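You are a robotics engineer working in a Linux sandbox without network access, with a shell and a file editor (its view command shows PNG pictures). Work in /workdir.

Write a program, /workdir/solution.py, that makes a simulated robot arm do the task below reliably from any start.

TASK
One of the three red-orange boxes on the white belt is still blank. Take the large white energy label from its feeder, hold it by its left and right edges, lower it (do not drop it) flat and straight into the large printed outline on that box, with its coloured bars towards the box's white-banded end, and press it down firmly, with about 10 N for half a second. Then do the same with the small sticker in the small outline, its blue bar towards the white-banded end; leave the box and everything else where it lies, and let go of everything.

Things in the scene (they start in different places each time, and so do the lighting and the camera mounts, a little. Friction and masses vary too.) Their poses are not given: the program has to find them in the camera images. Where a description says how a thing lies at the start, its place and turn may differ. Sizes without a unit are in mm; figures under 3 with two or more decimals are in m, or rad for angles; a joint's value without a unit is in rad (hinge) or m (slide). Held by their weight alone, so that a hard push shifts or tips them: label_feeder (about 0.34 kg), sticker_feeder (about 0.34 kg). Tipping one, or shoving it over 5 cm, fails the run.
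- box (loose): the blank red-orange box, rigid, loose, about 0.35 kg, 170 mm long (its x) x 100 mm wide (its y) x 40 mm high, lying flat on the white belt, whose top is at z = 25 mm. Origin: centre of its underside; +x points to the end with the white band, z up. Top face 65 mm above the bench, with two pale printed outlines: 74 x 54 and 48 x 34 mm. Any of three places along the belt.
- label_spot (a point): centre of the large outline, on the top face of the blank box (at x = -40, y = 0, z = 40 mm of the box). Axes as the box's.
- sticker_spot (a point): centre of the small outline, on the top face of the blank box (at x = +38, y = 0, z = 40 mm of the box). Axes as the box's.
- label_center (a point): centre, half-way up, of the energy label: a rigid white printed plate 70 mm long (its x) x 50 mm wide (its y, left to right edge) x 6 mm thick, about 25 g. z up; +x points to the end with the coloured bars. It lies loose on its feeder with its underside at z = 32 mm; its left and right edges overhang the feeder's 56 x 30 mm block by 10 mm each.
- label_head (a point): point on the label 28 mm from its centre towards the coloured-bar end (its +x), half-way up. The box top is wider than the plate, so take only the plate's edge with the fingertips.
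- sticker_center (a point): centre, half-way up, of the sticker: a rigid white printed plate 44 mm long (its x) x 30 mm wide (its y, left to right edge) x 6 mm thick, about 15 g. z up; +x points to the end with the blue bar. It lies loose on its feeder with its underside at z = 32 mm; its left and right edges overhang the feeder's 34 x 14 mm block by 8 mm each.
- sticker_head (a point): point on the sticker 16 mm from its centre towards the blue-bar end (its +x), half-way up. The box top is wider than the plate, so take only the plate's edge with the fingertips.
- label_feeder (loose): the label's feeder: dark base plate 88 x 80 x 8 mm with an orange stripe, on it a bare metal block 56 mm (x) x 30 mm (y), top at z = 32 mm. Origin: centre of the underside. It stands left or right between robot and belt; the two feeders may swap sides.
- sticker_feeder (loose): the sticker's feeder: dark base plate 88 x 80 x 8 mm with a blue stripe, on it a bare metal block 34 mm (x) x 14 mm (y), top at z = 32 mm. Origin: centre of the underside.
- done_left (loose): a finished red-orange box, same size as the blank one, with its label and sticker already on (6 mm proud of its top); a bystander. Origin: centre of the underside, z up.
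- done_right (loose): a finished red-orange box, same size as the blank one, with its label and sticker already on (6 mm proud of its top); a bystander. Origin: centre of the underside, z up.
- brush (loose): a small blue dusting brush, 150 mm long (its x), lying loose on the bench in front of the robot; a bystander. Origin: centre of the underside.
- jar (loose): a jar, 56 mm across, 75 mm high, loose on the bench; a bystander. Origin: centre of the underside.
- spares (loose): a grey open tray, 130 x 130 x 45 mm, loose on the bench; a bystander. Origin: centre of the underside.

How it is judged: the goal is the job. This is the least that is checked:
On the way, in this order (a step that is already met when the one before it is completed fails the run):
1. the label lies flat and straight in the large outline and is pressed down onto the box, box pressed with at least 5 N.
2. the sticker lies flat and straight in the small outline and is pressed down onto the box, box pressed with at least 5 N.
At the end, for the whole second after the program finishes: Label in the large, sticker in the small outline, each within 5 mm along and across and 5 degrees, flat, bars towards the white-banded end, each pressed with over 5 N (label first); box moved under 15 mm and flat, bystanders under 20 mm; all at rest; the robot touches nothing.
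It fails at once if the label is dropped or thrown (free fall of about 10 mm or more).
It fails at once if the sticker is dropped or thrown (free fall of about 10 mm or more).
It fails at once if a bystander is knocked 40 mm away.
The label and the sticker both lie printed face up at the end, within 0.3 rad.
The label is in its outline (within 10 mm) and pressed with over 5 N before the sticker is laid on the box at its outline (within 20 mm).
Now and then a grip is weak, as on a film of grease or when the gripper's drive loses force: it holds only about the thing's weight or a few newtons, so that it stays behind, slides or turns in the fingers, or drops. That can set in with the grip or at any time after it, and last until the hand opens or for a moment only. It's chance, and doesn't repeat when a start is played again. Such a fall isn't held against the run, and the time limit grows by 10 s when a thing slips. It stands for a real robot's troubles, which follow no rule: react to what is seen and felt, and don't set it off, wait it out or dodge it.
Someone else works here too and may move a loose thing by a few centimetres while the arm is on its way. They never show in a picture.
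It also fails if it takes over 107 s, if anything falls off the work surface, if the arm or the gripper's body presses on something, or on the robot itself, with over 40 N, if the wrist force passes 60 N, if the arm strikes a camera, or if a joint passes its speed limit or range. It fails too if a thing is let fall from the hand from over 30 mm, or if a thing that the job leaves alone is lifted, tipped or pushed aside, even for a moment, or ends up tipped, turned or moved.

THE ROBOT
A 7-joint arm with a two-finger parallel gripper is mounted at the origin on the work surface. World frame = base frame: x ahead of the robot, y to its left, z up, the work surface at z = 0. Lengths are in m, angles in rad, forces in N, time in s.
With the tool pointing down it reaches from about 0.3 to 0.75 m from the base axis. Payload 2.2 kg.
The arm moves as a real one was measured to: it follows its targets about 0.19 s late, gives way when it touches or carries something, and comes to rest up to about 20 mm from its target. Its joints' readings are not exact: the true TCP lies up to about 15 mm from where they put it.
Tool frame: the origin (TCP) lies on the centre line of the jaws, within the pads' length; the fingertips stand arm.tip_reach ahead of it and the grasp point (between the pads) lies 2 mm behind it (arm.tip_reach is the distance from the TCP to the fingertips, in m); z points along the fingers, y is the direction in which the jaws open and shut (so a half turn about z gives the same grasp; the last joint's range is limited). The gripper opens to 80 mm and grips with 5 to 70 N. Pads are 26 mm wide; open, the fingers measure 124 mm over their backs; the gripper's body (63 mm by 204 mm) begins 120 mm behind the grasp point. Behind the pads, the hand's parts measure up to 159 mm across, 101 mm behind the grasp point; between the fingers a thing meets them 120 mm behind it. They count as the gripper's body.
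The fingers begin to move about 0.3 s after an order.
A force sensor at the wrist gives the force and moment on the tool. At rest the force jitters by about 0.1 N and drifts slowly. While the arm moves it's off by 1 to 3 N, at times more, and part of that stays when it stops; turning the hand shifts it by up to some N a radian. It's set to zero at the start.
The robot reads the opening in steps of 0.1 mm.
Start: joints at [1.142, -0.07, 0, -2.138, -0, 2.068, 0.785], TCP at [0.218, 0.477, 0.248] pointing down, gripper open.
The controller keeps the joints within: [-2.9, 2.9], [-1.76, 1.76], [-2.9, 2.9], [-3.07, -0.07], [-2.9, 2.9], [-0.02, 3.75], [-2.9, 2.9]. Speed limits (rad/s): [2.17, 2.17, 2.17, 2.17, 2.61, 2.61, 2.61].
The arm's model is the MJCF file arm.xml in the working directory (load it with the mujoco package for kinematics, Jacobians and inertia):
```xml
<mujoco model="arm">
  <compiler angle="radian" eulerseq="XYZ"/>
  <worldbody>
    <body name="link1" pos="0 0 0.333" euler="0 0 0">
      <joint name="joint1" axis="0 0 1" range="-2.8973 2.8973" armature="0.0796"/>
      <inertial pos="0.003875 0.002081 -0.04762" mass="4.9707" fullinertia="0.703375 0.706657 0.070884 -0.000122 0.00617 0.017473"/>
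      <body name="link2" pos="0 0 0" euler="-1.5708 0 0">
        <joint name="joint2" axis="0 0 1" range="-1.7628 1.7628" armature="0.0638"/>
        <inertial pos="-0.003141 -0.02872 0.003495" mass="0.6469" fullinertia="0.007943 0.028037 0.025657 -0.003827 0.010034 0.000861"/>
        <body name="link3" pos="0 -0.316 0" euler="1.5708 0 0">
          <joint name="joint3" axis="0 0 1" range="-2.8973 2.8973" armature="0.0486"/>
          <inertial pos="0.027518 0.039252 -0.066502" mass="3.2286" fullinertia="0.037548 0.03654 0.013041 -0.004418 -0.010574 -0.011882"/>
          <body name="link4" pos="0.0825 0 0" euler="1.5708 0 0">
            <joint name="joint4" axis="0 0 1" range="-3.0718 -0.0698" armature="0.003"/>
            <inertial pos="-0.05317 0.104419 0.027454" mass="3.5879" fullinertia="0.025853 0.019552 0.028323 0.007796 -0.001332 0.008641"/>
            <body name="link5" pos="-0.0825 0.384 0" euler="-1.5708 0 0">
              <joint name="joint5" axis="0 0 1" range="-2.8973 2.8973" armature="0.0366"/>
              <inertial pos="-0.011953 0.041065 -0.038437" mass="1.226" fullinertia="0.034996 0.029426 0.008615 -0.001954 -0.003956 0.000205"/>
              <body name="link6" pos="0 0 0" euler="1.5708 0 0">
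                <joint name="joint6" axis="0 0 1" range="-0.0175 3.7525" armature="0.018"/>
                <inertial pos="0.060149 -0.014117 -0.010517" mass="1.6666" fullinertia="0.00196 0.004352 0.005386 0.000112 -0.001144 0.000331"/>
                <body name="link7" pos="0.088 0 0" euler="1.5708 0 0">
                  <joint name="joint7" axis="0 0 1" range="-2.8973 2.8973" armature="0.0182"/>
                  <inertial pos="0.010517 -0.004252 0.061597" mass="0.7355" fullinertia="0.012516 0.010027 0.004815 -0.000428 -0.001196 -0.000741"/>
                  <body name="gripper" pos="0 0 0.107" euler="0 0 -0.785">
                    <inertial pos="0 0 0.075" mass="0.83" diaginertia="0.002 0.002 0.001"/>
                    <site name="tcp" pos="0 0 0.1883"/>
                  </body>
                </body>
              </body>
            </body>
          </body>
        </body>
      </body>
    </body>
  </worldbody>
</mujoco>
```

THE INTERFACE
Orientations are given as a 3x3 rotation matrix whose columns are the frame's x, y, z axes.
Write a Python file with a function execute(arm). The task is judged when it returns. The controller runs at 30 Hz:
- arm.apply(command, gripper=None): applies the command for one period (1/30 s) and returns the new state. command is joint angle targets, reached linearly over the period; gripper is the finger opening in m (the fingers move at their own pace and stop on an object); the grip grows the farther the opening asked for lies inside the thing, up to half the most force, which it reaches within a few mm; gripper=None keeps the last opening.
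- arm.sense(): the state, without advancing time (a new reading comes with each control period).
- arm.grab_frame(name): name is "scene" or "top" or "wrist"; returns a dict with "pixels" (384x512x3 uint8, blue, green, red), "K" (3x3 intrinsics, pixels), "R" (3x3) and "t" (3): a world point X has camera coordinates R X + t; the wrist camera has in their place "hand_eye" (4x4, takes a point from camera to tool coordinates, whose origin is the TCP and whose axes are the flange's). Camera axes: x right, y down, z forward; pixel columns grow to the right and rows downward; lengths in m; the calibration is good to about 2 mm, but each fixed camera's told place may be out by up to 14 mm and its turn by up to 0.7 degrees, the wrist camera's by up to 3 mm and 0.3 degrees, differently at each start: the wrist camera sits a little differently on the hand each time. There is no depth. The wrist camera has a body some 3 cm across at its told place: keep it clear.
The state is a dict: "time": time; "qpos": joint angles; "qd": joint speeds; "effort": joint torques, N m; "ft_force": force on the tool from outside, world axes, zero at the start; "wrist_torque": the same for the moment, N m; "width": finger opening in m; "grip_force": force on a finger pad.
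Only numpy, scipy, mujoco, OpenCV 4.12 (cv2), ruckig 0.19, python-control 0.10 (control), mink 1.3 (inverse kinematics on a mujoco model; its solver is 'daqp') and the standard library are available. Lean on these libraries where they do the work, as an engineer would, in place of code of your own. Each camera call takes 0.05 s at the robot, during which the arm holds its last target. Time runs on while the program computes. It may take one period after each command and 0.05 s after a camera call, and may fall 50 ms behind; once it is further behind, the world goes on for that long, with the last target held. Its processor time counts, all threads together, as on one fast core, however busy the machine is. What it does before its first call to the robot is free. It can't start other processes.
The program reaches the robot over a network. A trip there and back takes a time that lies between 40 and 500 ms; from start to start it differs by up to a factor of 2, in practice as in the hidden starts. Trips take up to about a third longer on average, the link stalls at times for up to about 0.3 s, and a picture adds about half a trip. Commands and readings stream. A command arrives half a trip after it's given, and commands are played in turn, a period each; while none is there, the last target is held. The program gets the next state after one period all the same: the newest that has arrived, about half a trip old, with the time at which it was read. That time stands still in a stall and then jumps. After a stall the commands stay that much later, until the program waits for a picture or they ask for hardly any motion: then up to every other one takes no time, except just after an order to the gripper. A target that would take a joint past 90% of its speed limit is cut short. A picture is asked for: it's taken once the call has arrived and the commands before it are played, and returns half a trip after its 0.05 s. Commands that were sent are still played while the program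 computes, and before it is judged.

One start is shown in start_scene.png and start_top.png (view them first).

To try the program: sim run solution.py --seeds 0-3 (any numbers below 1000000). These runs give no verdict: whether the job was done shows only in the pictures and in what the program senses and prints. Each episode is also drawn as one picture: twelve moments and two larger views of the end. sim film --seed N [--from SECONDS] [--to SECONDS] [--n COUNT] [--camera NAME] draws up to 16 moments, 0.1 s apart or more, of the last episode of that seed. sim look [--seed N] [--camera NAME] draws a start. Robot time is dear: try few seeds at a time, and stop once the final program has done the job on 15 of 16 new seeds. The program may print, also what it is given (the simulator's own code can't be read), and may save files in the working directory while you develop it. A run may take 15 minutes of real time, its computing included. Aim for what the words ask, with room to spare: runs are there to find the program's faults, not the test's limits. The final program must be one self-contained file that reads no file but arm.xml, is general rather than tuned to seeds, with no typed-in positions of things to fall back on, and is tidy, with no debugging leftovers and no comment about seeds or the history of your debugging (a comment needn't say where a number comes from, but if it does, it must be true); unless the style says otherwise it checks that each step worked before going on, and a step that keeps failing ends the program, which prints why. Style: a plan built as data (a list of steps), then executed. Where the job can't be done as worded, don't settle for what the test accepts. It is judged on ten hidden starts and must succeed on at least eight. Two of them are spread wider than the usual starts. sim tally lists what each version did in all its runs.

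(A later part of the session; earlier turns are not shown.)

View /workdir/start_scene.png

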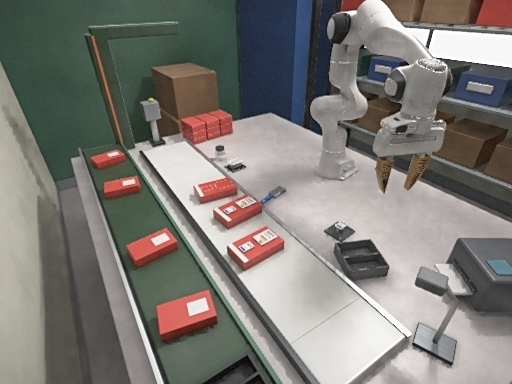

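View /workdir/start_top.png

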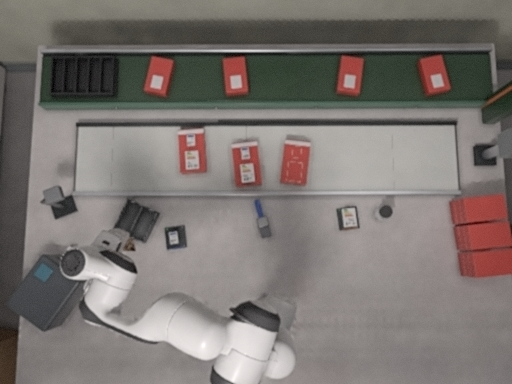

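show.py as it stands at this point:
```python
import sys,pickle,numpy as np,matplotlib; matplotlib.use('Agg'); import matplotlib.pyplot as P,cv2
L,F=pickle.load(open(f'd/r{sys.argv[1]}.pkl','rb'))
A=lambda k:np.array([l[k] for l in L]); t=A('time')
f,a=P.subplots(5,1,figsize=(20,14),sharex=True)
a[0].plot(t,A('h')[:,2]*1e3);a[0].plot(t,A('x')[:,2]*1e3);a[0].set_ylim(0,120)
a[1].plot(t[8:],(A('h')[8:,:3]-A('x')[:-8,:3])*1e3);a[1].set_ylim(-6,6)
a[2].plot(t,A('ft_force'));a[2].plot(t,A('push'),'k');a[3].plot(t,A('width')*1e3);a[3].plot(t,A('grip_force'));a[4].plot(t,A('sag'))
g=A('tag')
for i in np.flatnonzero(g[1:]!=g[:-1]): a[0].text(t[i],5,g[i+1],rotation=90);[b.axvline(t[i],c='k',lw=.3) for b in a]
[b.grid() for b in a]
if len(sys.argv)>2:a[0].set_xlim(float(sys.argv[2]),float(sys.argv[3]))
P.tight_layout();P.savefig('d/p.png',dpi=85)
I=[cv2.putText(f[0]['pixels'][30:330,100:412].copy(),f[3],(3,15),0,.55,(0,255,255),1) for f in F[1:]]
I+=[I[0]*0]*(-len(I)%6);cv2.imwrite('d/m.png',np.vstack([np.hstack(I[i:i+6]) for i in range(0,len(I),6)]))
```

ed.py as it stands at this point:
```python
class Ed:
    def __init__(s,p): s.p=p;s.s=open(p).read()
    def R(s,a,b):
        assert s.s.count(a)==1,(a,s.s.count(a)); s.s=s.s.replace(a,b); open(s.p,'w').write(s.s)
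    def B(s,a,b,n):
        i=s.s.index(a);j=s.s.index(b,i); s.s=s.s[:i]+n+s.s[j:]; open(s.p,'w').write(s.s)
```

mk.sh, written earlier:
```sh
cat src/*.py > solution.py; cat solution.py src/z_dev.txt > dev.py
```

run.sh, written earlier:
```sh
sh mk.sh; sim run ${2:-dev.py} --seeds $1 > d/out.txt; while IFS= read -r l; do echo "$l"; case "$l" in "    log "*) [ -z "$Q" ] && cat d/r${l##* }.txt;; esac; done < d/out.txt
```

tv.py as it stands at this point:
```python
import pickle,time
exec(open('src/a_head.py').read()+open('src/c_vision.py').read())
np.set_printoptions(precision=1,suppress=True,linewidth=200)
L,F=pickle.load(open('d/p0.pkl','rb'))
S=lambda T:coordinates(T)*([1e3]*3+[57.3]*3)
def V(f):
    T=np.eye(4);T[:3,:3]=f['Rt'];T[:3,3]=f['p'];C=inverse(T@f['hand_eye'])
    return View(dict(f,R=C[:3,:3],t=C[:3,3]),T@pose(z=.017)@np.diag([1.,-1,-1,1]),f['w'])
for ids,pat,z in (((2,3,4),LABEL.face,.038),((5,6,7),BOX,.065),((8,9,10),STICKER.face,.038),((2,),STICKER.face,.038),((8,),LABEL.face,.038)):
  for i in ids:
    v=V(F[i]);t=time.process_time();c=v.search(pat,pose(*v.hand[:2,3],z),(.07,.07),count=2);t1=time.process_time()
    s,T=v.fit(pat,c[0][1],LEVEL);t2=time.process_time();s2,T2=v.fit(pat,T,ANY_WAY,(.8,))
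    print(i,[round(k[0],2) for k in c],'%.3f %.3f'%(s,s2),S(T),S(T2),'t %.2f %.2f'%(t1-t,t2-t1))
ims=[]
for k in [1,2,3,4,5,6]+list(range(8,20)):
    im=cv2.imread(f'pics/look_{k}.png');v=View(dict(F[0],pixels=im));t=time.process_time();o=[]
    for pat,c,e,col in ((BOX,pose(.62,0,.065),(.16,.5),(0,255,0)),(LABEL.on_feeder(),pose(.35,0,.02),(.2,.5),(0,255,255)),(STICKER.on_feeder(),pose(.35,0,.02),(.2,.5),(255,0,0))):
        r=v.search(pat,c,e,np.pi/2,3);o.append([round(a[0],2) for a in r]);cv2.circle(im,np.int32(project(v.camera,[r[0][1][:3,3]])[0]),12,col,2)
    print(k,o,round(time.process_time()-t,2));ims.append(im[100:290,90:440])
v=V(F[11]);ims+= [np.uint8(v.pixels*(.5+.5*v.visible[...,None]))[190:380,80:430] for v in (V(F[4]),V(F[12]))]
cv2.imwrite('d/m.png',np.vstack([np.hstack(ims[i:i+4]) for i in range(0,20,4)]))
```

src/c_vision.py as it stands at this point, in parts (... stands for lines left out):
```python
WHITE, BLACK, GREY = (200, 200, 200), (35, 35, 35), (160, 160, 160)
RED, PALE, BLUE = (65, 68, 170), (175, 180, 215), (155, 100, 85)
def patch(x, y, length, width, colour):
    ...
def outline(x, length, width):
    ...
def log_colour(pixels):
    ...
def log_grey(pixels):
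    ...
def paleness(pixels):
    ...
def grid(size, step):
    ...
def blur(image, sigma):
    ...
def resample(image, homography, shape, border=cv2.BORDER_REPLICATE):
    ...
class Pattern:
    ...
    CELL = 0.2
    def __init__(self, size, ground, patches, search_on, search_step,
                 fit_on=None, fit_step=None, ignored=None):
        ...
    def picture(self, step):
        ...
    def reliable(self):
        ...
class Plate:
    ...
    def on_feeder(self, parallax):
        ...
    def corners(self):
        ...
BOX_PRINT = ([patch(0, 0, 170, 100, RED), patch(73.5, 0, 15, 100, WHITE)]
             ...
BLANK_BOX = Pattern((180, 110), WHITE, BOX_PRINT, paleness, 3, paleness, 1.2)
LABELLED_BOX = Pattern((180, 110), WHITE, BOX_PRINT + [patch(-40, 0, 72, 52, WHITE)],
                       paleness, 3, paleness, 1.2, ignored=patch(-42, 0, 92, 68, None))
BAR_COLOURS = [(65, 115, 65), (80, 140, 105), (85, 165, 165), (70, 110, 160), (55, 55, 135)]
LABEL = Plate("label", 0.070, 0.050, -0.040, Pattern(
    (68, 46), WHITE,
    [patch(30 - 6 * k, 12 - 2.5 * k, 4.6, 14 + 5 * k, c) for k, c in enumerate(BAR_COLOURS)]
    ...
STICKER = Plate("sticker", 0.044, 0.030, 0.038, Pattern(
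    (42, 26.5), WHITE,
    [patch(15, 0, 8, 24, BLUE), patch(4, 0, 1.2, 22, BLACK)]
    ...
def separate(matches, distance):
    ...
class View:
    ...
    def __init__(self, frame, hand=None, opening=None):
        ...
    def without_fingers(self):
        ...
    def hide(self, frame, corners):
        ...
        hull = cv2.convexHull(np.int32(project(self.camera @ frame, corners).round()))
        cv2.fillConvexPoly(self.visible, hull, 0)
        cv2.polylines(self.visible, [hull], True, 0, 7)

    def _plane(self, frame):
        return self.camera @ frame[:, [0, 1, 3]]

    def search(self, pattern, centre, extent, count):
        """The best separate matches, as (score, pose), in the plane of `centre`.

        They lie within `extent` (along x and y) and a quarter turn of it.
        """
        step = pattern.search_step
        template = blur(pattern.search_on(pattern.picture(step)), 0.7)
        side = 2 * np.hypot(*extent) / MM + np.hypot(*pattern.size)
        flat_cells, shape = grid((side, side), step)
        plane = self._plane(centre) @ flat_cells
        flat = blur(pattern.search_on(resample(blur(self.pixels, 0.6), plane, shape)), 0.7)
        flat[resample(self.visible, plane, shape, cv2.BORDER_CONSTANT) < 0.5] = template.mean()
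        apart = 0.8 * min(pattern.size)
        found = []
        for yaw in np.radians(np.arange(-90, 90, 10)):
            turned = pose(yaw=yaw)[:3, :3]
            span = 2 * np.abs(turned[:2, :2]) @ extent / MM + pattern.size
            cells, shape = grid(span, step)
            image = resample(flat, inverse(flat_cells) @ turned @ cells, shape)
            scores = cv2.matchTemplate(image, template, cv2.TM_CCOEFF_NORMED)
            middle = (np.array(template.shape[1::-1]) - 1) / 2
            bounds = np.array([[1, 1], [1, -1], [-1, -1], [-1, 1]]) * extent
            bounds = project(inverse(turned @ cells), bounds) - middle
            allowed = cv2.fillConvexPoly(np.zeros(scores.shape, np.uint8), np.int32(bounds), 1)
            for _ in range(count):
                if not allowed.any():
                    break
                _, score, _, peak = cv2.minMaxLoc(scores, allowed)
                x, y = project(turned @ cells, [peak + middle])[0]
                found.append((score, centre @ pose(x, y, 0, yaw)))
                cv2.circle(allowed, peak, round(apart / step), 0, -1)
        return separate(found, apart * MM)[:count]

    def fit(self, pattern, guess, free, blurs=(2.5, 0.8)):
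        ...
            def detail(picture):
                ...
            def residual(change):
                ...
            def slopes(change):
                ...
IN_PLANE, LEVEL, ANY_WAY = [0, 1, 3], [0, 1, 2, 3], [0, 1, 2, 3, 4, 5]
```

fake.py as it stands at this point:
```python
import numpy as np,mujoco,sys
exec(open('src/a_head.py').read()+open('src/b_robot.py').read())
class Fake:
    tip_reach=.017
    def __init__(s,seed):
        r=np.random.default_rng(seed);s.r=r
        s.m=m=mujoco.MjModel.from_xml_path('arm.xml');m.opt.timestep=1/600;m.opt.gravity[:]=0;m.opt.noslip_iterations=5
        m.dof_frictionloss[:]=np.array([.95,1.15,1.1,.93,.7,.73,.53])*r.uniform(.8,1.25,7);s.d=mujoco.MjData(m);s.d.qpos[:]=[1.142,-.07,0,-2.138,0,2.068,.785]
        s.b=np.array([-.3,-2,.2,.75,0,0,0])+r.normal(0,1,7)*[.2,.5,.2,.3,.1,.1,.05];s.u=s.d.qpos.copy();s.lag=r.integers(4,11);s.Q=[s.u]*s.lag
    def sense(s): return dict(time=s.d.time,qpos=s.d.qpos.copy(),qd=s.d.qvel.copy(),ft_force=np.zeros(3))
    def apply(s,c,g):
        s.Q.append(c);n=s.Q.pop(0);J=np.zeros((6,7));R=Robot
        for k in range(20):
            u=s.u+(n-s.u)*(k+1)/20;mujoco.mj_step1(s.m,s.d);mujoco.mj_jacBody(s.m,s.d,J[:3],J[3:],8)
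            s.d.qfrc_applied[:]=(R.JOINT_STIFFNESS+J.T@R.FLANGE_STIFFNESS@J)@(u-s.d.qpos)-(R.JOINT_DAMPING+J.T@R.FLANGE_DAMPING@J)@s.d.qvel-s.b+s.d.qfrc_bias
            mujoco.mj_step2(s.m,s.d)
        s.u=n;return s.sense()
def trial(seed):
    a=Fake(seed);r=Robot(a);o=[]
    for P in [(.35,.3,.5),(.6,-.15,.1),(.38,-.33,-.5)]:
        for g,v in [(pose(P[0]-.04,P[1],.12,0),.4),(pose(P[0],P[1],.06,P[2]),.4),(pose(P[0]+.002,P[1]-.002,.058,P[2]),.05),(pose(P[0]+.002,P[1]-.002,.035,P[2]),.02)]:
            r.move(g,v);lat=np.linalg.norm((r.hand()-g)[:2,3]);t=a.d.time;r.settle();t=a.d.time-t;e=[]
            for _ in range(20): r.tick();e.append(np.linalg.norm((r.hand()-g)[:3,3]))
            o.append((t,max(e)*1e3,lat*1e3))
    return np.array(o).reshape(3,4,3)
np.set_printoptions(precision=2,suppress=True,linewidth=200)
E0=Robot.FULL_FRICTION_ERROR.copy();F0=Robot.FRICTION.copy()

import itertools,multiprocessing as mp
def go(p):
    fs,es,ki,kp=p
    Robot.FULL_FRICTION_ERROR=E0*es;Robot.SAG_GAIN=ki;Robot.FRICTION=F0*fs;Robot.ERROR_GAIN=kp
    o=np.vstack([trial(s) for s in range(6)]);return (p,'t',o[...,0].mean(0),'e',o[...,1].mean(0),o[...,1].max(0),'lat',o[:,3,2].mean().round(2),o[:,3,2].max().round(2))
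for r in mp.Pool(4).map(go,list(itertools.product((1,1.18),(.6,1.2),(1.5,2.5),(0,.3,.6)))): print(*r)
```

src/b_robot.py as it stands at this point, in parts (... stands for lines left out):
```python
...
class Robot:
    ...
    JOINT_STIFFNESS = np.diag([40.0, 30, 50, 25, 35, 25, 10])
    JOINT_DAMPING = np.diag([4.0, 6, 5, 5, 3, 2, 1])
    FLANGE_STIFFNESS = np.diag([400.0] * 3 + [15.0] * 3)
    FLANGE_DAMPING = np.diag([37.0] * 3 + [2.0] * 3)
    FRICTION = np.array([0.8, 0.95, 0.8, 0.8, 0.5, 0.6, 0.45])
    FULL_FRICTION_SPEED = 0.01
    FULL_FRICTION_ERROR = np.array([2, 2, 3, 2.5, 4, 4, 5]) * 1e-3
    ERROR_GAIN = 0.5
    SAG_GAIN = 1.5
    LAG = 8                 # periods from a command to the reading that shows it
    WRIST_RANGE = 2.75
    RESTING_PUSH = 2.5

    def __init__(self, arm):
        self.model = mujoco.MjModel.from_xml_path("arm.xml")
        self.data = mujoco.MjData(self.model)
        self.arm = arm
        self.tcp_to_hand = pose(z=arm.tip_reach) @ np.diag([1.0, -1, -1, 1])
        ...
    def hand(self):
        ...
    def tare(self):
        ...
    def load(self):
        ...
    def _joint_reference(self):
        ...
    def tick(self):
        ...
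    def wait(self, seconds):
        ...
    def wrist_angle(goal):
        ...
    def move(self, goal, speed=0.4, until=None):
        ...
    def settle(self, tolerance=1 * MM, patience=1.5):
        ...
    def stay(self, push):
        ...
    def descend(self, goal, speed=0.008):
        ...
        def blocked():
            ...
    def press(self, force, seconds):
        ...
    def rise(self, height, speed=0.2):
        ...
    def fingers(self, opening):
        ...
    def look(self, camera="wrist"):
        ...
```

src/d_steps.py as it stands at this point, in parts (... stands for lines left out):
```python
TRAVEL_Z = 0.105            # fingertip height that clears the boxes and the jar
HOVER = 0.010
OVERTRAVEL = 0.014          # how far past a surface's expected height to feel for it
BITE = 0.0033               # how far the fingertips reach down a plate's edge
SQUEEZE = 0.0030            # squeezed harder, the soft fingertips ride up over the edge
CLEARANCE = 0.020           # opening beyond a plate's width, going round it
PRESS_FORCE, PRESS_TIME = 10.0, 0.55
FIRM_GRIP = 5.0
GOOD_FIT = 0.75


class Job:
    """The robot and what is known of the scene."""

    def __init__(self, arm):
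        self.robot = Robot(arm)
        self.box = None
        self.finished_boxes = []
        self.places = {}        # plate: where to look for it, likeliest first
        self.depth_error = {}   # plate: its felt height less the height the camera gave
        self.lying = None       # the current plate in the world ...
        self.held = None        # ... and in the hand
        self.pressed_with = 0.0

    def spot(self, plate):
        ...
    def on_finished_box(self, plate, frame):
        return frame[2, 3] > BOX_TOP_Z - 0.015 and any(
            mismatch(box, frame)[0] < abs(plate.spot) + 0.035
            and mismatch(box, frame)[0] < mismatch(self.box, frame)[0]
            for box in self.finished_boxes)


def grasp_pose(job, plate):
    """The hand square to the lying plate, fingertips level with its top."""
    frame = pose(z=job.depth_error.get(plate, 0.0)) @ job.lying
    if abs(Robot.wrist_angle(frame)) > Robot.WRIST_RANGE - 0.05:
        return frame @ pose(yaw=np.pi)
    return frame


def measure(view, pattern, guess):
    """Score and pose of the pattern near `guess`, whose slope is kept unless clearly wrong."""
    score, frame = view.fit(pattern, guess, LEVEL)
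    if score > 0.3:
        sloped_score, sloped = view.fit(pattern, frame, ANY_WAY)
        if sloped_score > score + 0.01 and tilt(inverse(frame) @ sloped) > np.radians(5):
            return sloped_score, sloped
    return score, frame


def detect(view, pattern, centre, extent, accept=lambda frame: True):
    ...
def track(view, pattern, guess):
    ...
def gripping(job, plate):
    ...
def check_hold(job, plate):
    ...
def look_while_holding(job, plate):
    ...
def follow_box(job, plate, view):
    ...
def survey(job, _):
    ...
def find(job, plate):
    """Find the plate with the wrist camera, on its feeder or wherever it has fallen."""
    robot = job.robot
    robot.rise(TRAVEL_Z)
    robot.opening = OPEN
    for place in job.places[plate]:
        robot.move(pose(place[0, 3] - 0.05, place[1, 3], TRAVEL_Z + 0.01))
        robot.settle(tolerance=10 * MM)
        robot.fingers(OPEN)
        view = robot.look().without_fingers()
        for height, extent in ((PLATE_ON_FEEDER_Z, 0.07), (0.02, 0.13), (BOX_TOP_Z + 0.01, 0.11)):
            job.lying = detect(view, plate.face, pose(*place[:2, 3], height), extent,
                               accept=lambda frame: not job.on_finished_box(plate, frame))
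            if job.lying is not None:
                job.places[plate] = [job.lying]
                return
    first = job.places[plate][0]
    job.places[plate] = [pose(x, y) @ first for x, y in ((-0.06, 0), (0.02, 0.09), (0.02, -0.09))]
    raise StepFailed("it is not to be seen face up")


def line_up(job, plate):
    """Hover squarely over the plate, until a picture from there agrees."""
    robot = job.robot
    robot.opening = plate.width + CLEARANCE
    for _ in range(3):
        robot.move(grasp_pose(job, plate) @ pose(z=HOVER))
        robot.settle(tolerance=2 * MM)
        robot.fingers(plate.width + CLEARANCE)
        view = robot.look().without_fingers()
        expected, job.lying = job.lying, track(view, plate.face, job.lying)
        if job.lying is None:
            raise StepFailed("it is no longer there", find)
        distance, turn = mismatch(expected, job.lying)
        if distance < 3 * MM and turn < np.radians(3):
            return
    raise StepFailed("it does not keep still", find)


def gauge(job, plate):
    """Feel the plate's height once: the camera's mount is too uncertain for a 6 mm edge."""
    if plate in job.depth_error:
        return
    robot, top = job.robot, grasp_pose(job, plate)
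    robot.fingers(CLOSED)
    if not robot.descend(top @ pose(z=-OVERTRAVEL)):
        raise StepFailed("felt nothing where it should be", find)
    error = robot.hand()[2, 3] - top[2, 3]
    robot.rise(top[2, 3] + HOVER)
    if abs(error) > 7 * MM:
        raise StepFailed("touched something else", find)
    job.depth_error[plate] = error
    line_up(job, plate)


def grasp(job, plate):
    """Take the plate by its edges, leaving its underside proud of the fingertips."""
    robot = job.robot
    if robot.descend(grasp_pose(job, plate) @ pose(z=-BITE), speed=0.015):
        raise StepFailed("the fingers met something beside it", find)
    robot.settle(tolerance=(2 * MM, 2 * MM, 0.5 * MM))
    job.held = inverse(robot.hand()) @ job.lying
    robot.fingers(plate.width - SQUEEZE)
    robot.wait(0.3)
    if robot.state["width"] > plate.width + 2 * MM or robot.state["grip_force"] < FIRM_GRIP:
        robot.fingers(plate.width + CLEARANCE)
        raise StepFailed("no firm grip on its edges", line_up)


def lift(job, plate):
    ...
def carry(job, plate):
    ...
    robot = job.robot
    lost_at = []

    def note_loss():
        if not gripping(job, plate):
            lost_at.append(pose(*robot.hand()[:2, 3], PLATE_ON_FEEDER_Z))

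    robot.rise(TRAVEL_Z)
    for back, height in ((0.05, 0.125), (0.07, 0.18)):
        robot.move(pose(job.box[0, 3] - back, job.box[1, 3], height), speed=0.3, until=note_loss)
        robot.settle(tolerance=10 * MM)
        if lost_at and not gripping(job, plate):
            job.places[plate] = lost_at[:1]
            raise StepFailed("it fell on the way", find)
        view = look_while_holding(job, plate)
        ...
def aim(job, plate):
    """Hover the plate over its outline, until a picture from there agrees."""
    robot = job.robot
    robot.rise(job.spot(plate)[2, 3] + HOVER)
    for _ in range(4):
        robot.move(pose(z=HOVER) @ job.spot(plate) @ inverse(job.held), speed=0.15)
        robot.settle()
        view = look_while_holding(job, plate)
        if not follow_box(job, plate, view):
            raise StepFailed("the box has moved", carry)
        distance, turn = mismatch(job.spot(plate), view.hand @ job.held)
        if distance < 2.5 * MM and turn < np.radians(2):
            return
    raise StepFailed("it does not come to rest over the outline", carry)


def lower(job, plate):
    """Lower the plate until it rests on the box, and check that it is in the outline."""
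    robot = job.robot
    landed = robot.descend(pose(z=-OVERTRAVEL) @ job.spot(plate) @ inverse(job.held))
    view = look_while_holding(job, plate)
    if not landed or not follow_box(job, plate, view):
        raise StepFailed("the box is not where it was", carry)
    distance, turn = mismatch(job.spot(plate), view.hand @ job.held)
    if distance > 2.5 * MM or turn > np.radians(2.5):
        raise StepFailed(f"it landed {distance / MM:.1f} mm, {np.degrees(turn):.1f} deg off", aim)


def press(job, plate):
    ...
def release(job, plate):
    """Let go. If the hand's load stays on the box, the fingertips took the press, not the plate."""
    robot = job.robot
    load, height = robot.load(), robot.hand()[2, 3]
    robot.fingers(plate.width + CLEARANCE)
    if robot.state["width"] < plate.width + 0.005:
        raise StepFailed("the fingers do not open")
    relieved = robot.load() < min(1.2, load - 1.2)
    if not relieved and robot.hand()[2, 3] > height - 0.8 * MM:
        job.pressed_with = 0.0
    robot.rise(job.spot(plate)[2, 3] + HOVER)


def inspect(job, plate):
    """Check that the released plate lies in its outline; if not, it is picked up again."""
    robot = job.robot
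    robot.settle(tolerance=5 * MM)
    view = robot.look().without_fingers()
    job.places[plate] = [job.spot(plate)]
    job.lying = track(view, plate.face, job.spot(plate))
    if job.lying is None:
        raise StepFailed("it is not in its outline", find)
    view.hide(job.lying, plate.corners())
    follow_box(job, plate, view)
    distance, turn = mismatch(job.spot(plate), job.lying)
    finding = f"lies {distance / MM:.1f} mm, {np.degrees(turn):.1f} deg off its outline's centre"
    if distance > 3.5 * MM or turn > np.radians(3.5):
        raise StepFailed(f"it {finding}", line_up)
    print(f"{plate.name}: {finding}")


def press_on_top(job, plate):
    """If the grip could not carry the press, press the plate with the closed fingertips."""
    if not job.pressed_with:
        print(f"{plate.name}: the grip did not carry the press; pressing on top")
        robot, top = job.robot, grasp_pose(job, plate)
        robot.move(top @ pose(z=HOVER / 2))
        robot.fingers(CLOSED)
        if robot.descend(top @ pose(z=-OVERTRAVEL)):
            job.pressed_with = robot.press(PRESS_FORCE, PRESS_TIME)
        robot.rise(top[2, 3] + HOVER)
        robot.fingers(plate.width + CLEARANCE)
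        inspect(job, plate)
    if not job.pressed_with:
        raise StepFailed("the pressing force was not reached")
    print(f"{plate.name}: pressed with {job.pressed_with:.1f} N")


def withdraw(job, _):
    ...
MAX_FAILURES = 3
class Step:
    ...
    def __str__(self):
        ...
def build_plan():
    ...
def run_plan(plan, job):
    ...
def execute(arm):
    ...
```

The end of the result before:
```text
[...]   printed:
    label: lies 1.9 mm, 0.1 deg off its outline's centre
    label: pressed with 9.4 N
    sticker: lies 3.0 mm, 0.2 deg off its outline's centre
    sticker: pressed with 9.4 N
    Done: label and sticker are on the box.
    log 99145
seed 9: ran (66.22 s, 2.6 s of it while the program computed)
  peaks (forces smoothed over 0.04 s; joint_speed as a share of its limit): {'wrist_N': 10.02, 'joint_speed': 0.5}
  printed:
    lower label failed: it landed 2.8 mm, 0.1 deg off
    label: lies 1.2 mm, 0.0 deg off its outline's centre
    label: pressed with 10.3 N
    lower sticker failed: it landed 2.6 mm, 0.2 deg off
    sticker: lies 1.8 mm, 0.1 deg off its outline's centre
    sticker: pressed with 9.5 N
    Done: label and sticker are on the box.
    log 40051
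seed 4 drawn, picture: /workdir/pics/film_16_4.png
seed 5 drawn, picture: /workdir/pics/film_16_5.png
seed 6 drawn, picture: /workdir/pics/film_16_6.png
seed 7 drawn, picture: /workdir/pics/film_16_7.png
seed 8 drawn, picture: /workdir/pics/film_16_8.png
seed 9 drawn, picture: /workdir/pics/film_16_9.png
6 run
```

```bash
cd /workdir; for k in 99145 40051 12022; do grep -E "grasp|aim|lower|press |release|inspect" d/r$k.txt; echo; done; python show.py 40051; cat > ends.py <<'E'
import sys,re,pickle,cv2,numpy as np
s=open('d/out.txt').read();I=[]
for seed,k in zip(re.findall(r'seed (\d+): ',s),re.findall(r'log (\d+)',s)):
    L,F=pickle.load(open(f'd/r{k}.pkl','rb'))
    I.append(cv2.putText(cv2.resize(F[-1][0]['pixels'][135:365,175:330],None,fx=2,fy=2,interpolation=cv2.INTER_CUBIC),seed,(3,20),0,.7,(0,255,255),2))
I+=[I[0]*0]*(-len(I)%6);cv2.imwrite('d/m.png',np.vstack([np.hstack(I[i:i+6]) for i in range(0,len(I),6)]))
E
python ends.py
```

View /workdir/d/m.png

View /workdir/d/p.png

```text
 14.4 grasp     [377.7 312.7  40.5   8.    0.   -0. ] F-0.1 w47.3 g13
 21.0 aim       [591.5 -13.8  83.4  -6.7  -1.3  -1.5] F-0.5 w47.3 g13 held [ 0.   1.   3.7 -0.   0.  -0. ] box [631.1 -15.6  72.5  -6.8  -1.3  -1.6] P0.96 B0.99
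 23.4 lower     [592.1 -12.7  74.6  -6.8  -1.2  -1.7] F4.4 w47.3 g13 held [ 0.6  0.9  5.3 -0.   0.   0. ] box [630.8 -15.6  72.5  -6.8  -1.3  -1.6] P0.95 B0.99
 25.3 press     [592.1 -12.7  74.3  -6.8  -1.2  -1.7] F5.3 w47.3 g14
 26.6 release   [592.9 -12.7  76.7  -6.8  -1.2  -1.8] F-0.4 w69.9 g0
 27.6 inspect   [591.5 -13.   88.   -6.9  -1.3  -1.5] F0.3 w69.9 g0 lying [592.1 -11.7  79.2  -6.9  -1.3  -1.6] P0.96 B0.99
 40.6 grasp     [ 319.1 -395.4   39.9    0.8    0.1    0.1] F0.2 w27.3 g15
 47.9 aim       [669.4 -21.4  84.4  -6.3  -0.6  -1.7] F-0.2 w27.3 g15 held [ 0.   1.   4.8 -0.6  0.  -0. ] box [631.3 -14.8  72.   -6.5  -0.8  -1.7] P0.95 B0.97
 50.3 lower     [669.9 -21.8  74.9  -6.1  -0.7  -1.7] F3.6 w27.3 g16 held [ 0.4  1.   5.7 -0.3  0.   0. ] box [631.1 -14.8  72.   -6.5  -0.8  -1.7] P0.96 B0.97
 52.2 press     [669.8 -21.8  74.3  -6.1  -0.7  -1.7] F5.2 w27.4 g17
 53.5 release   [671.4 -21.9  82.9  -6.1  -0.7  -1.8] F0.5 w50.0 g0
 54.1 inspect   [670.7 -21.9  88.7  -6.1  -0.7  -1.6] F0.1 w50.0 g0 lying [670.8 -21.1  81.8  -6.7  -0.8  -1.7] P0.93 B0.97

 13.9 grasp     [369.7 342.7  38.8  -9.9   0.1  -0.1] F0.3 w47.4 g19
 20.0 aim       [566.6  79.6  80.9  -5.9  -0.4  -2.1] F0.1 w47.4 g19 held [-0.3 -1.3  5.5  0.   0.  -0. ] box [604.8  75.7  72.   -5.9  -0.5  -2.2] P0.95 B0.99
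 22.3 lower     [566.9  80.5  72.5  -6.   -0.4  -2.3] F4.7 w47.4 g19 held [ 0.3 -1.4  7.1 -0.   0.  -0. ] box [604.3  75.9  72.   -6.   -0.5  -2.2] P0.95 B0.99
 25.4 aim       [563.8  82.1  78.7  -6.   -0.4  -2.1] F0.1 w47.4 g19 held [-0.1 -1.3  6.2  0.   0.   0. ] box [604.5  75.9  72.   -6.   -0.5  -2.2] P0.95 B0.99
 27.4 lower     [565.2  82.   72.5  -5.9  -0.5  -2.3] F2.9 w47.4 g19 held [ 0.3 -1.4  7.  -0.   0.  -0. ] box [604.4  75.9  72.   -6.   -0.5  -2.2] P0.95 B0.98
 29.2 press     [565.1  82.   72.3  -5.9  -0.5  -2.2] F7.4 w47.4 g19
 30.6 release   [566.9  82.2  78.2  -5.9  -0.4  -2.5] F-0.2 w69.9 g0
 31.5 inspect   [564.9  81.7  87.1  -6.   -0.5  -2.1] F0.3 w69.9 g0 lying [565.   80.6  79.5  -5.9  -0.5  -2.2] P0.96 B0.98
 45.1 grasp     [ 351.1 -280.    40.   -15.3   -0.    -0.1] F-0.0 w27.3 g13
 52.0 aim       [645.2  72.3  85.2  -5.9  -1.   -1.7] F0.2 w27.3 g13 held [-1.4 -1.3  3.2 -0.1  0.  -0. ] box [605.   76.5  71.9  -5.6  -1.   -1.8] P0.95 B0.96
 54.7 lower     [645.6  72.7  75.1  -5.9  -0.9  -2. ] F3.9 w27.3 g14 held [-0.7 -1.3  5.   0.   0.  -0. ] box [604.8  76.5  71.9  -5.7  -1.   -1.8] P0.96 B0.95
 56.5 aim       [642.7  73.3  84.   -5.8  -1.   -1.6] F-0.1 w27.3 g13 held [-0.9 -1.3  4.6  0.   0.   0. ] box [604.8  76.5  71.9  -5.6  -1.   -1.8] P0.96 B0.96
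 59.3 lower     [645.   73.8  74.9  -5.7  -0.9  -2.1] F4.2 w27.3 g14 held [-0.7 -1.3  5.1 -0.   0.   0. ] box [604.7  76.6  71.9  -5.7  -1.   -1.8] P0.96 B0.97
 61.1 press     [644.8  73.8  74.5  -5.7  -0.9  -2.1] F9.1 w27.3 g15
 62.4 release   [645.1  73.8  80.3  -5.7  -0.9  -2.2] F-0.2 w50.0 g0
 63.4 inspect   [644.2  73.5  90.   -5.8  -1.   -2. ] F0.2 w50.0 g0 lying [644.3  72.5  80.6  -5.6  -1.   -1.8] P0.95 B0.96

 14.8 grasp     [399.4 285.3  39.6  44.1   0.1  -0.1] F0.2 w47.3 g16
 21.5 aim       [ 596.7 -216.7   85.2   -8.8   -1.1   -0.2] F0.0 w47.3 g16 held [-0.9  0.7  4.2 -0.2  0.   0. ] box [ 635.9 -221.4   73.5   -8.7   -1.3   -0.3] P0.95 B0.99
 24.1 lower     [ 597.1 -216.    74.4   -8.7   -1.2   -0.4] F3.2 w47.3 g16 held [-0.8  0.7  4.5 -0.2  0.   0. ] box [ 635.6 -221.    73.5   -8.8   -1.3   -0.3] P0.95 B0.99
 25.9 press     [ 596.9 -216.    73.7   -8.7   -1.2   -0.4] F6.6 w47.4 g17
 27.3 release   [ 598.1 -216.5   80.5   -8.7   -1.2   -0.5] F-0.2 w69.9 g0
 28.2 inspect   [ 596.9 -216.2   89.8   -8.7   -1.2   -0.3] F0.4 w69.9 g0 lying [ 596.3 -215.    78.3   -8.6   -1.3   -0.3] P0.96 B0.98
 43.1 grasp     [ 339.9 -296.5   36.1  -42.8   -0.    -0. ] F-0.2 w27.6 g22
 50.2 aim       [ 674.2 -228.    80.9   -9.1   -1.5   -0.4] F-0.2 w27.6 g22 held [-0.7  0.8  7.5  0.3  0.   0. ] box [ 635.7 -219.8   73.1   -8.7   -1.7   -0.4] P0.93 B0.97
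 52.6 lower     [ 673.9 -227.2   72.1   -9.    -1.6   -0.4] F4.3 w27.6 g24 held [-0.5  0.8  7.9  0.2  0.   0. ] box [ 635.7 -219.7   73.1   -8.7   -1.7   -0.4] P0.94 B0.96
 54.4 press     [ 673.8 -227.1   71.9   -9.    -1.6   -0.3] F6.8 w27.6 g24
 55.9 release   [ 674.3 -230.5   77.2   -9.2   -1.8   -0.5] F-0.6 w50.0 g0
 56.9 inspect   [ 673.8 -230.3   89.7   -9.2   -1.7   -0.2] F0.0 w50.0 g0 lying [ 674.5 -220.2   79.1   -6.9   -1.7   -0.4] P0.59 P0.96 P0.15 P0.16 P0.25 B0.95
 64.1 inspect   [ 674.9 -220.    85.1   -6.9   -1.7   -0.5] F0.1 w50.0 g0 lying [ 675.1 -220.4   78.6   -7.1   -1.7   -0.4] P0.95 B0.96
```

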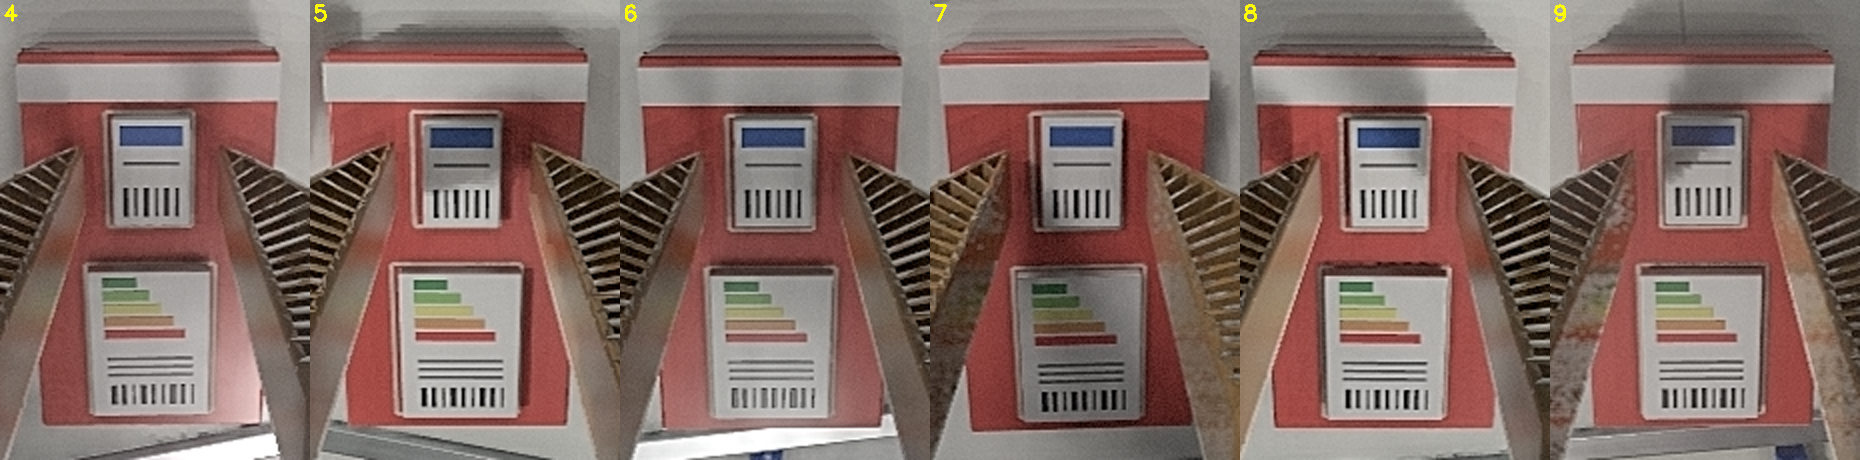

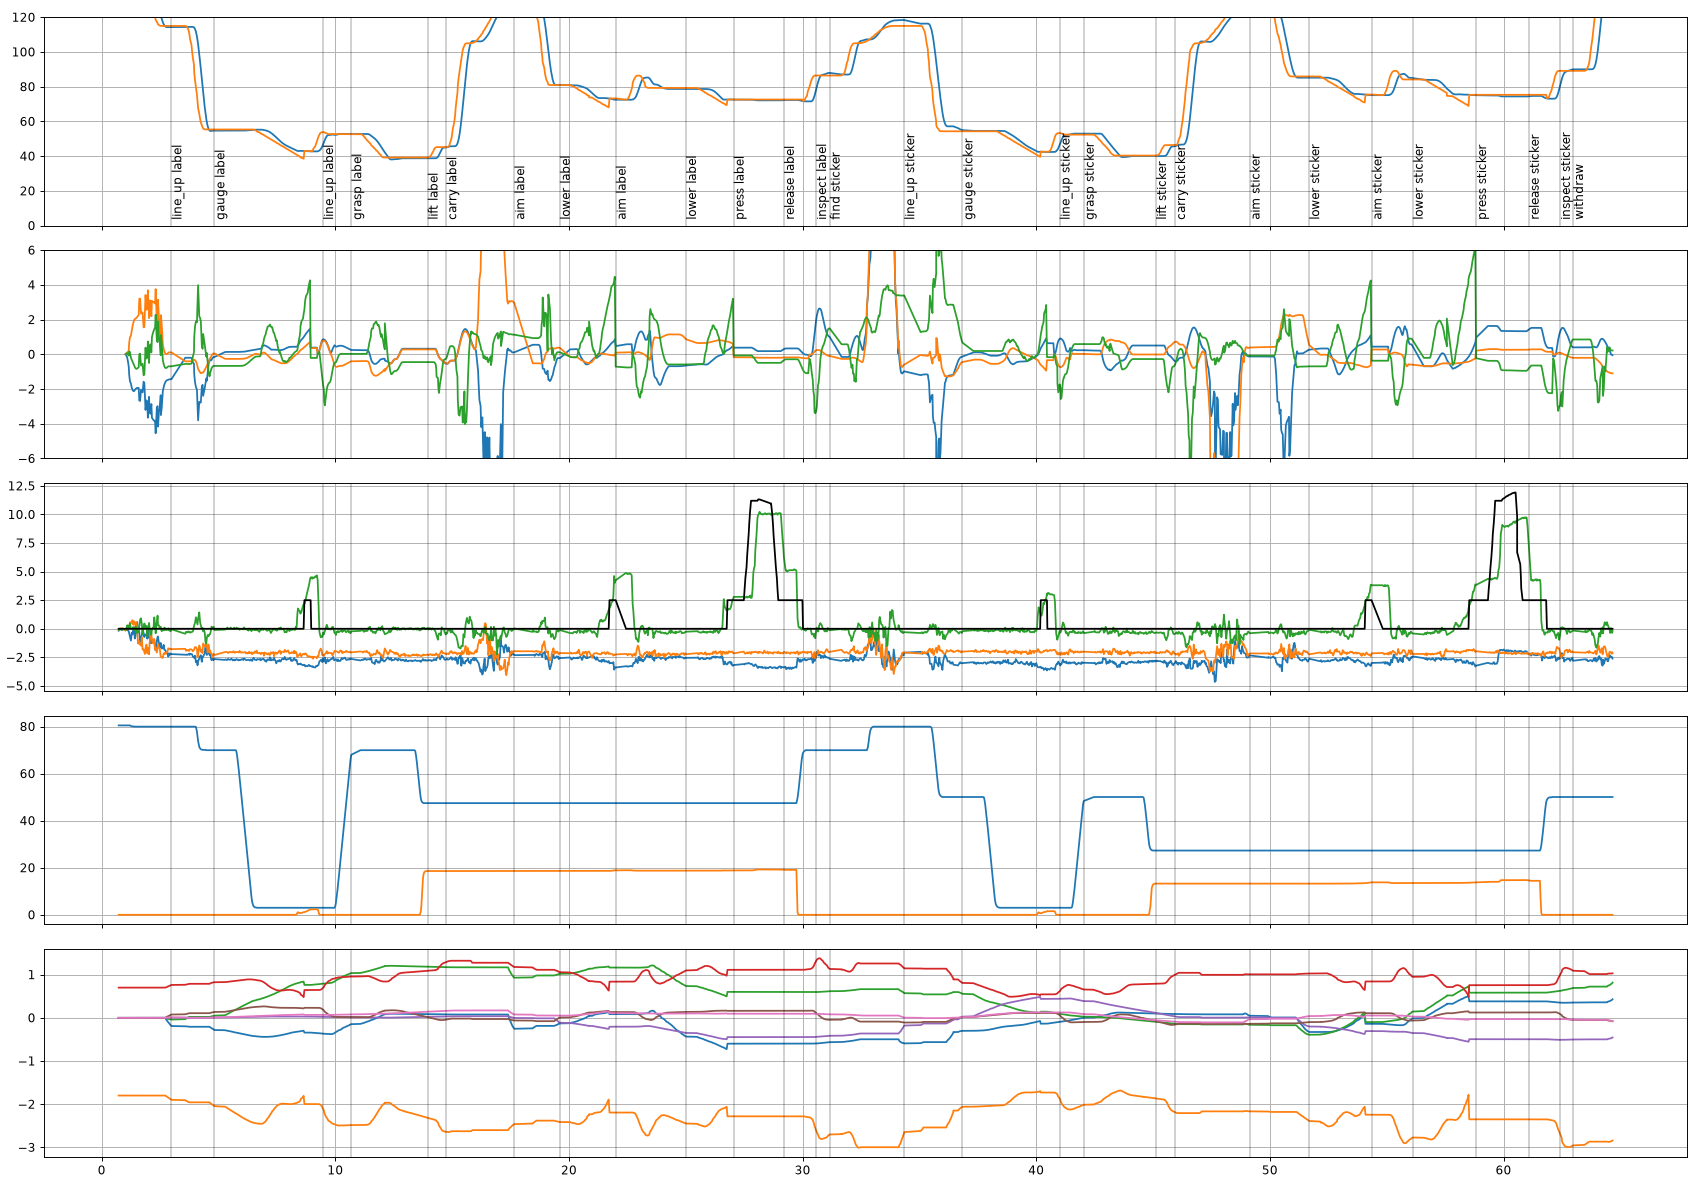

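```bash
cd /workdir; python - <<'E'
from ed import Ed
e=Ed('src/c_vision.py')
e.R("    def search(",'''    def miss(self, spot, frame):
        """Distance and turn from `spot` to a thing in its plane; needs no accurate depth."""
        pixel = project(self.camera, [frame[:3, 3]])
        return np.hypot(*project(inverse(self._plane(spot)), pixel)[0]), mismatch(spot, frame)[1]

    def search(''')
e=Ed('src/b_robot.py');e.R("RESTING_PUSH = 2.5","RESTING_PUSH = 1.5")
e=Ed('src/d_steps.py')
e.R("        self.depth_error = {}   # plate: its felt height less the height the camera gave\n","")
e.R("        self.pressed_with = 0.0\n","        self.felt_height = None\n        self.pressed_with = 0.0\n")
e.R("    frame = pose(z=job.depth_error.get(plate, 0.0)) @ job.lying\n","    frame = job.lying.copy()\n    if job.felt_height is not None:\n        frame[2, 3] = job.felt_height\n")
e.s=e.s.replace("grasp_pose(job, plate)","grasp_pose(job)")
e.R("    robot.rise(TRAVEL_Z)\n    robot.opening = OPEN\n","    job.felt_height = None\n    robot.rise(TRAVEL_Z)\n    robot.opening = OPEN\n")
e.R("Feel the plate's height once:","Feel the plate's height:");e.R("if plate in job.depth_error:","if job.felt_height is not None:")
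e.B("    error = robot.hand()[2, 3] - top","    line_up(job, plate)",'''    height = robot.hand()[2, 3]
    robot.rise(height + HOVER)
    if abs(height - top[2, 3]) > 8 * MM:
        raise StepFailed("touched something else", find)
    job.felt_height = height
''')
e.R("    job.places[plate] = [job.spot(plate)]\n","    job.places[plate], job.felt_height = [job.spot(plate)], None\n")
e.R("distance, turn = mismatch(job.spot(plate), job.lying)","distance, turn = view.miss(job.spot(plate), job.lying)")
e.R('''    distance, turn = mismatch(job.spot(plate), view.hand @ job.held)
    if distance > 2.5''','''    distance, turn = view.miss(job.spot(plate), view.hand @ job.held)
    if distance > 2.5''')
e.R("robot.move(pose(z=HOVER) @ job.spot(plate) @ inverse(job.held), speed","robot.move(placing_pose(job, plate, HOVER), speed")
e.R("mismatch(job.spot(plate), view.hand @ job.held)","mismatch(placing_pose(job, plate, HOVER), view.hand)")
e.R("robot.descend(pose(z=-OVERTRAVEL) @ job.spot(plate) @ inverse(job.held))","robot.descend(placing_pose(job, plate, -OVERTRAVEL))")
e.R("def measure",'''def placing_pose(job, plate, height):
    """The hand that holds the plate `height` above its outline."""
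    spot = job.spot(plate)
    outward = spot[:2, 3] / np.linalg.norm(spot[:2, 3])
    return pose(*-LANDING_CREEP * outward, height) @ spot @ inverse(job.held)


def measure''')
e.R("FIRM_GRIP = 5.0\n","LANDING_CREEP = 0.001       # the arm gives way outwards by about this as it lands\nFIRM_GRIP = 5.0\n")
e.R('''    robot.fingers(plate.width + CLEARANCE)
    if robot.state["width"] < plate.width + 0.005:''','''    # Only a crack at first: a fingertip resting on the box would drag it along.
    robot.fingers(plate.width + 5 * MM)
    robot.wait(0.15)
    if robot.state["width"] < plate.width + 1 * MM:''')
e.R('''        job.pressed_with = 0.0
    robot.rise(job.spot(plate)[2, 3] + HOVER)
''','''        job.pressed_with = 0.0
    robot.rise(job.spot(plate)[2, 3] + HOVER)
    robot.fingers(plate.width + CLEARANCE)
''')
e.R("pose(z=HOVER / 2)","pose(z=HOVER)")
E
cat > src/inj.txt <<'E'

_t2=Robot.tick;_ST={'n':0,'done':False}
def tick2(s):
    rng=np.random.default_rng(int(abs(_FR[0][0]['t'][0])*1e8));who=rng.choice(['label','sticker']);at=rng.integers(12,60)
    if _TAG[0]=='carry '+who: _ST['n']+=1
    o=s.opening
    if at<=_ST['n']<at+8 and _TAG[0].startswith('carry'):
        s.opening=o+.006
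        if _ST['n']==at: print('INJECT drop',who,_S(s.hand()))
    _t2(s);s.opening=o
Robot.tick=tick2
E
echo 'cat dev.py src/inj.txt > dev_drop.py' >> mk.sh; Q=1 sh run.sh 10-14 dev_drop.py
```

```text
seed 10: stopped at 11.42 s: the program stopped with an error, or used up its computing time (11.42 s, 0.8 s of it while the program computed)
  peaks (forces smoothed over 0.04 s; joint_speed as a share of its limit): {'wrist_N': 2.53, 'joint_speed': 0.71}
  printed:
    Traceback (most recent call last):
      File "/workdir/dev_drop.py", line 928, in execute
        try:_ex(arm)
            ~~~^^^^^
      File "/workdir/dev_drop.py", line 893, in execute
        if run_plan(build_plan(), job):
           ~~~~~~~~^^^^^^^^^^^^^^^^^^^
      File "/workdir/dev_drop.py", line 879, in run_plan
        step.action(job, step.plate)
        ~~~~~~~~~~~^^^^^^^^^^^^^^^^^
      File "/workdir/dev_drop.py", line 922, in g
        x=('lying',_S(job.lying)) if n in('find','line_up','inspect') else ('de',job.depth_error.get(p,0)*1e3) if n=='gauge' else ('held',_S(job.held),'box',_S(job.box)) if n in('carry','aim','lower') else ()
                                                                                 ^^^^^^^^^^^^^^^
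    AttributeError: 'Job' object has no attribute 'depth_error'
    log 26205
seed 11: stopped at 10.77 s: the program stopped with an error, or used up its computing time (10.77 s, 0.85 s of it while the program computed)
  peaks (forces smoothed over 0.04 s; joint_speed as a share of its limit): {'wrist_N': 2.72, 'joint_speed': 0.39}
  printed:
    Traceback (most recent call last):
      File "/workdir/dev_drop.py", line 928, in execute
        try:_ex(arm)
            ~~~^^^^^
      File "/workdir/dev_drop.py", line 893, in execute
        if run_plan(build_plan(), job):
           ~~~~~~~~^^^^^^^^^^^^^^^^^^^
      File "/workdir/dev_drop.py", line 879, in run_plan
        step.action(job, step.plate)
        ~~~~~~~~~~~^^^^^^^^^^^^^^^^^
      File "/workdir/dev_drop.py", line 922, in g
        x=('lying',_S(job.lying)) if n in('find','line_up','inspect') else ('de',job.depth_error.get(p,0)*1e3) if n=='gauge' else ('held',_S(job.held),'box',_S(job.box)) if n in('carry','aim','lower') else ()
                                                                                 ^^^^^^^^^^^^^^^
    AttributeError: 'Job' object has no attribute 'depth_error'
    log 38500
seed 12: stopped at 11.43 s: the program stopped with an error, or used up its computing time (11.43 s, 0.82 s of it while the program computed)
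  peaks (forces smoothed over 0.04 s; joint_speed as a share of its limit): {'wrist_N': 4.24, 'joint_speed': 0.28}
  printed:
    Traceback (most recent call last):
      File "/workdir/dev_drop.py", line 928, in execute
        try:_ex(arm)
            ~~~^^^^^
      File "/workdir/dev_drop.py", line 893, in execute
        if run_plan(build_plan(), job):
           ~~~~~~~~^^^^^^^^^^^^^^^^^^^
      File "/workdir/dev_drop.py", line 879, in run_plan
        step.action(job, step.plate)
        ~~~~~~~~~~~^^^^^^^^^^^^^^^^^
      File "/workdir/dev_drop.py", line 922, in g
        x=('lying',_S(job.lying)) if n in('find','line_up','inspect') else ('de',job.depth_error.get(p,0)*1e3) if n=='gauge' else ('held',_S(job.held),'box',_S(job.box)) if n in('carry','aim','lower') else ()
                                                                                 ^^^^^^^^^^^^^^^
    AttributeError: 'Job' object has no attribute 'depth_error'
    log 94668
seed 13: stopped at 11.92 s: the program stopped with an error, or used up its computing time (11.92 s, 0.75 s of it while the program computed)
  peaks (forces smoothed over 0.04 s; joint_speed as a share of its limit): {'wrist_N': 3.33, 'joint_speed': 0.68}
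  printed:
    Traceback (most recent call last):
      File "/workdir/dev_drop.py", line 928, in execute
        try:_ex(arm)
            ~~~^^^^^
      File "/workdir/dev_drop.py", line 893, in execute
        if run_plan(build_plan(), job):
           ~~~~~~~~^^^^^^^^^^^^^^^^^^^
      File "/workdir/dev_drop.py", line 879, in run_plan
        step.action(job, step.plate)
        ~~~~~~~~~~~^^^^^^^^^^^^^^^^^
      File "/workdir/dev_drop.py", line 922, in g
        x=('lying',_S(job.lying)) if n in('find','line_up','inspect') else ('de',job.depth_error.get(p,0)*1e3) if n=='gauge' else ('held',_S(job.held),'box',_S(job.box)) if n in('carry','aim','lower') else ()
                                                                                 ^^^^^^^^^^^^^^^
    AttributeError: 'Job' object has no attribute 'depth_error'
    log 54260
seed 14: stopped at 11.52 s: the program stopped with an error, or used up its computing time (11.52 s, 0.74 s of it while the program computed)
  peaks (forces smoothed over 0.04 s; joint_speed as a share of its limit): {'wrist_N': 3.67, 'joint_speed': 0.72}
  printed:
    Traceback (most recent call last):
      File "/workdir/dev_drop.py", line 928, in execute
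        try:_ex(arm)
            ~~~^^^^^
      File "/workdir/dev_drop.py", line 893, in execute
        if run_plan(build_plan(), job):
           ~~~~~~~~^^^^^^^^^^^^^^^^^^^
      File "/workdir/dev_drop.py", line 879, in run_plan
        step.action(job, step.plate)
        ~~~~~~~~~~~^^^^^^^^^^^^^^^^^
      File "/workdir/dev_drop.py", line 922, in g
        x=('lying',_S(job.lying)) if n in('find','line_up','inspect') else ('de',job.depth_error.get(p,0)*1e3) if n=='gauge' else ('held',_S(job.held),'box',_S(job.box)) if n in('carry','aim','lower') else ()
                                                                                 ^^^^^^^^^^^^^^^
    AttributeError: 'Job' object has no attribute 'depth_error'
    log 41952
seed 10 drawn, picture: /workdir/pics/film_21_10.png
seed 11 drawn, picture: /workdir/pics/film_21_11.png
seed 12 drawn, picture: /workdir/pics/film_21_12.png
seed 13 drawn, picture: /workdir/pics/film_21_13.png
seed 14 drawn, picture: /workdir/pics/film_21_14.png
5 run
```

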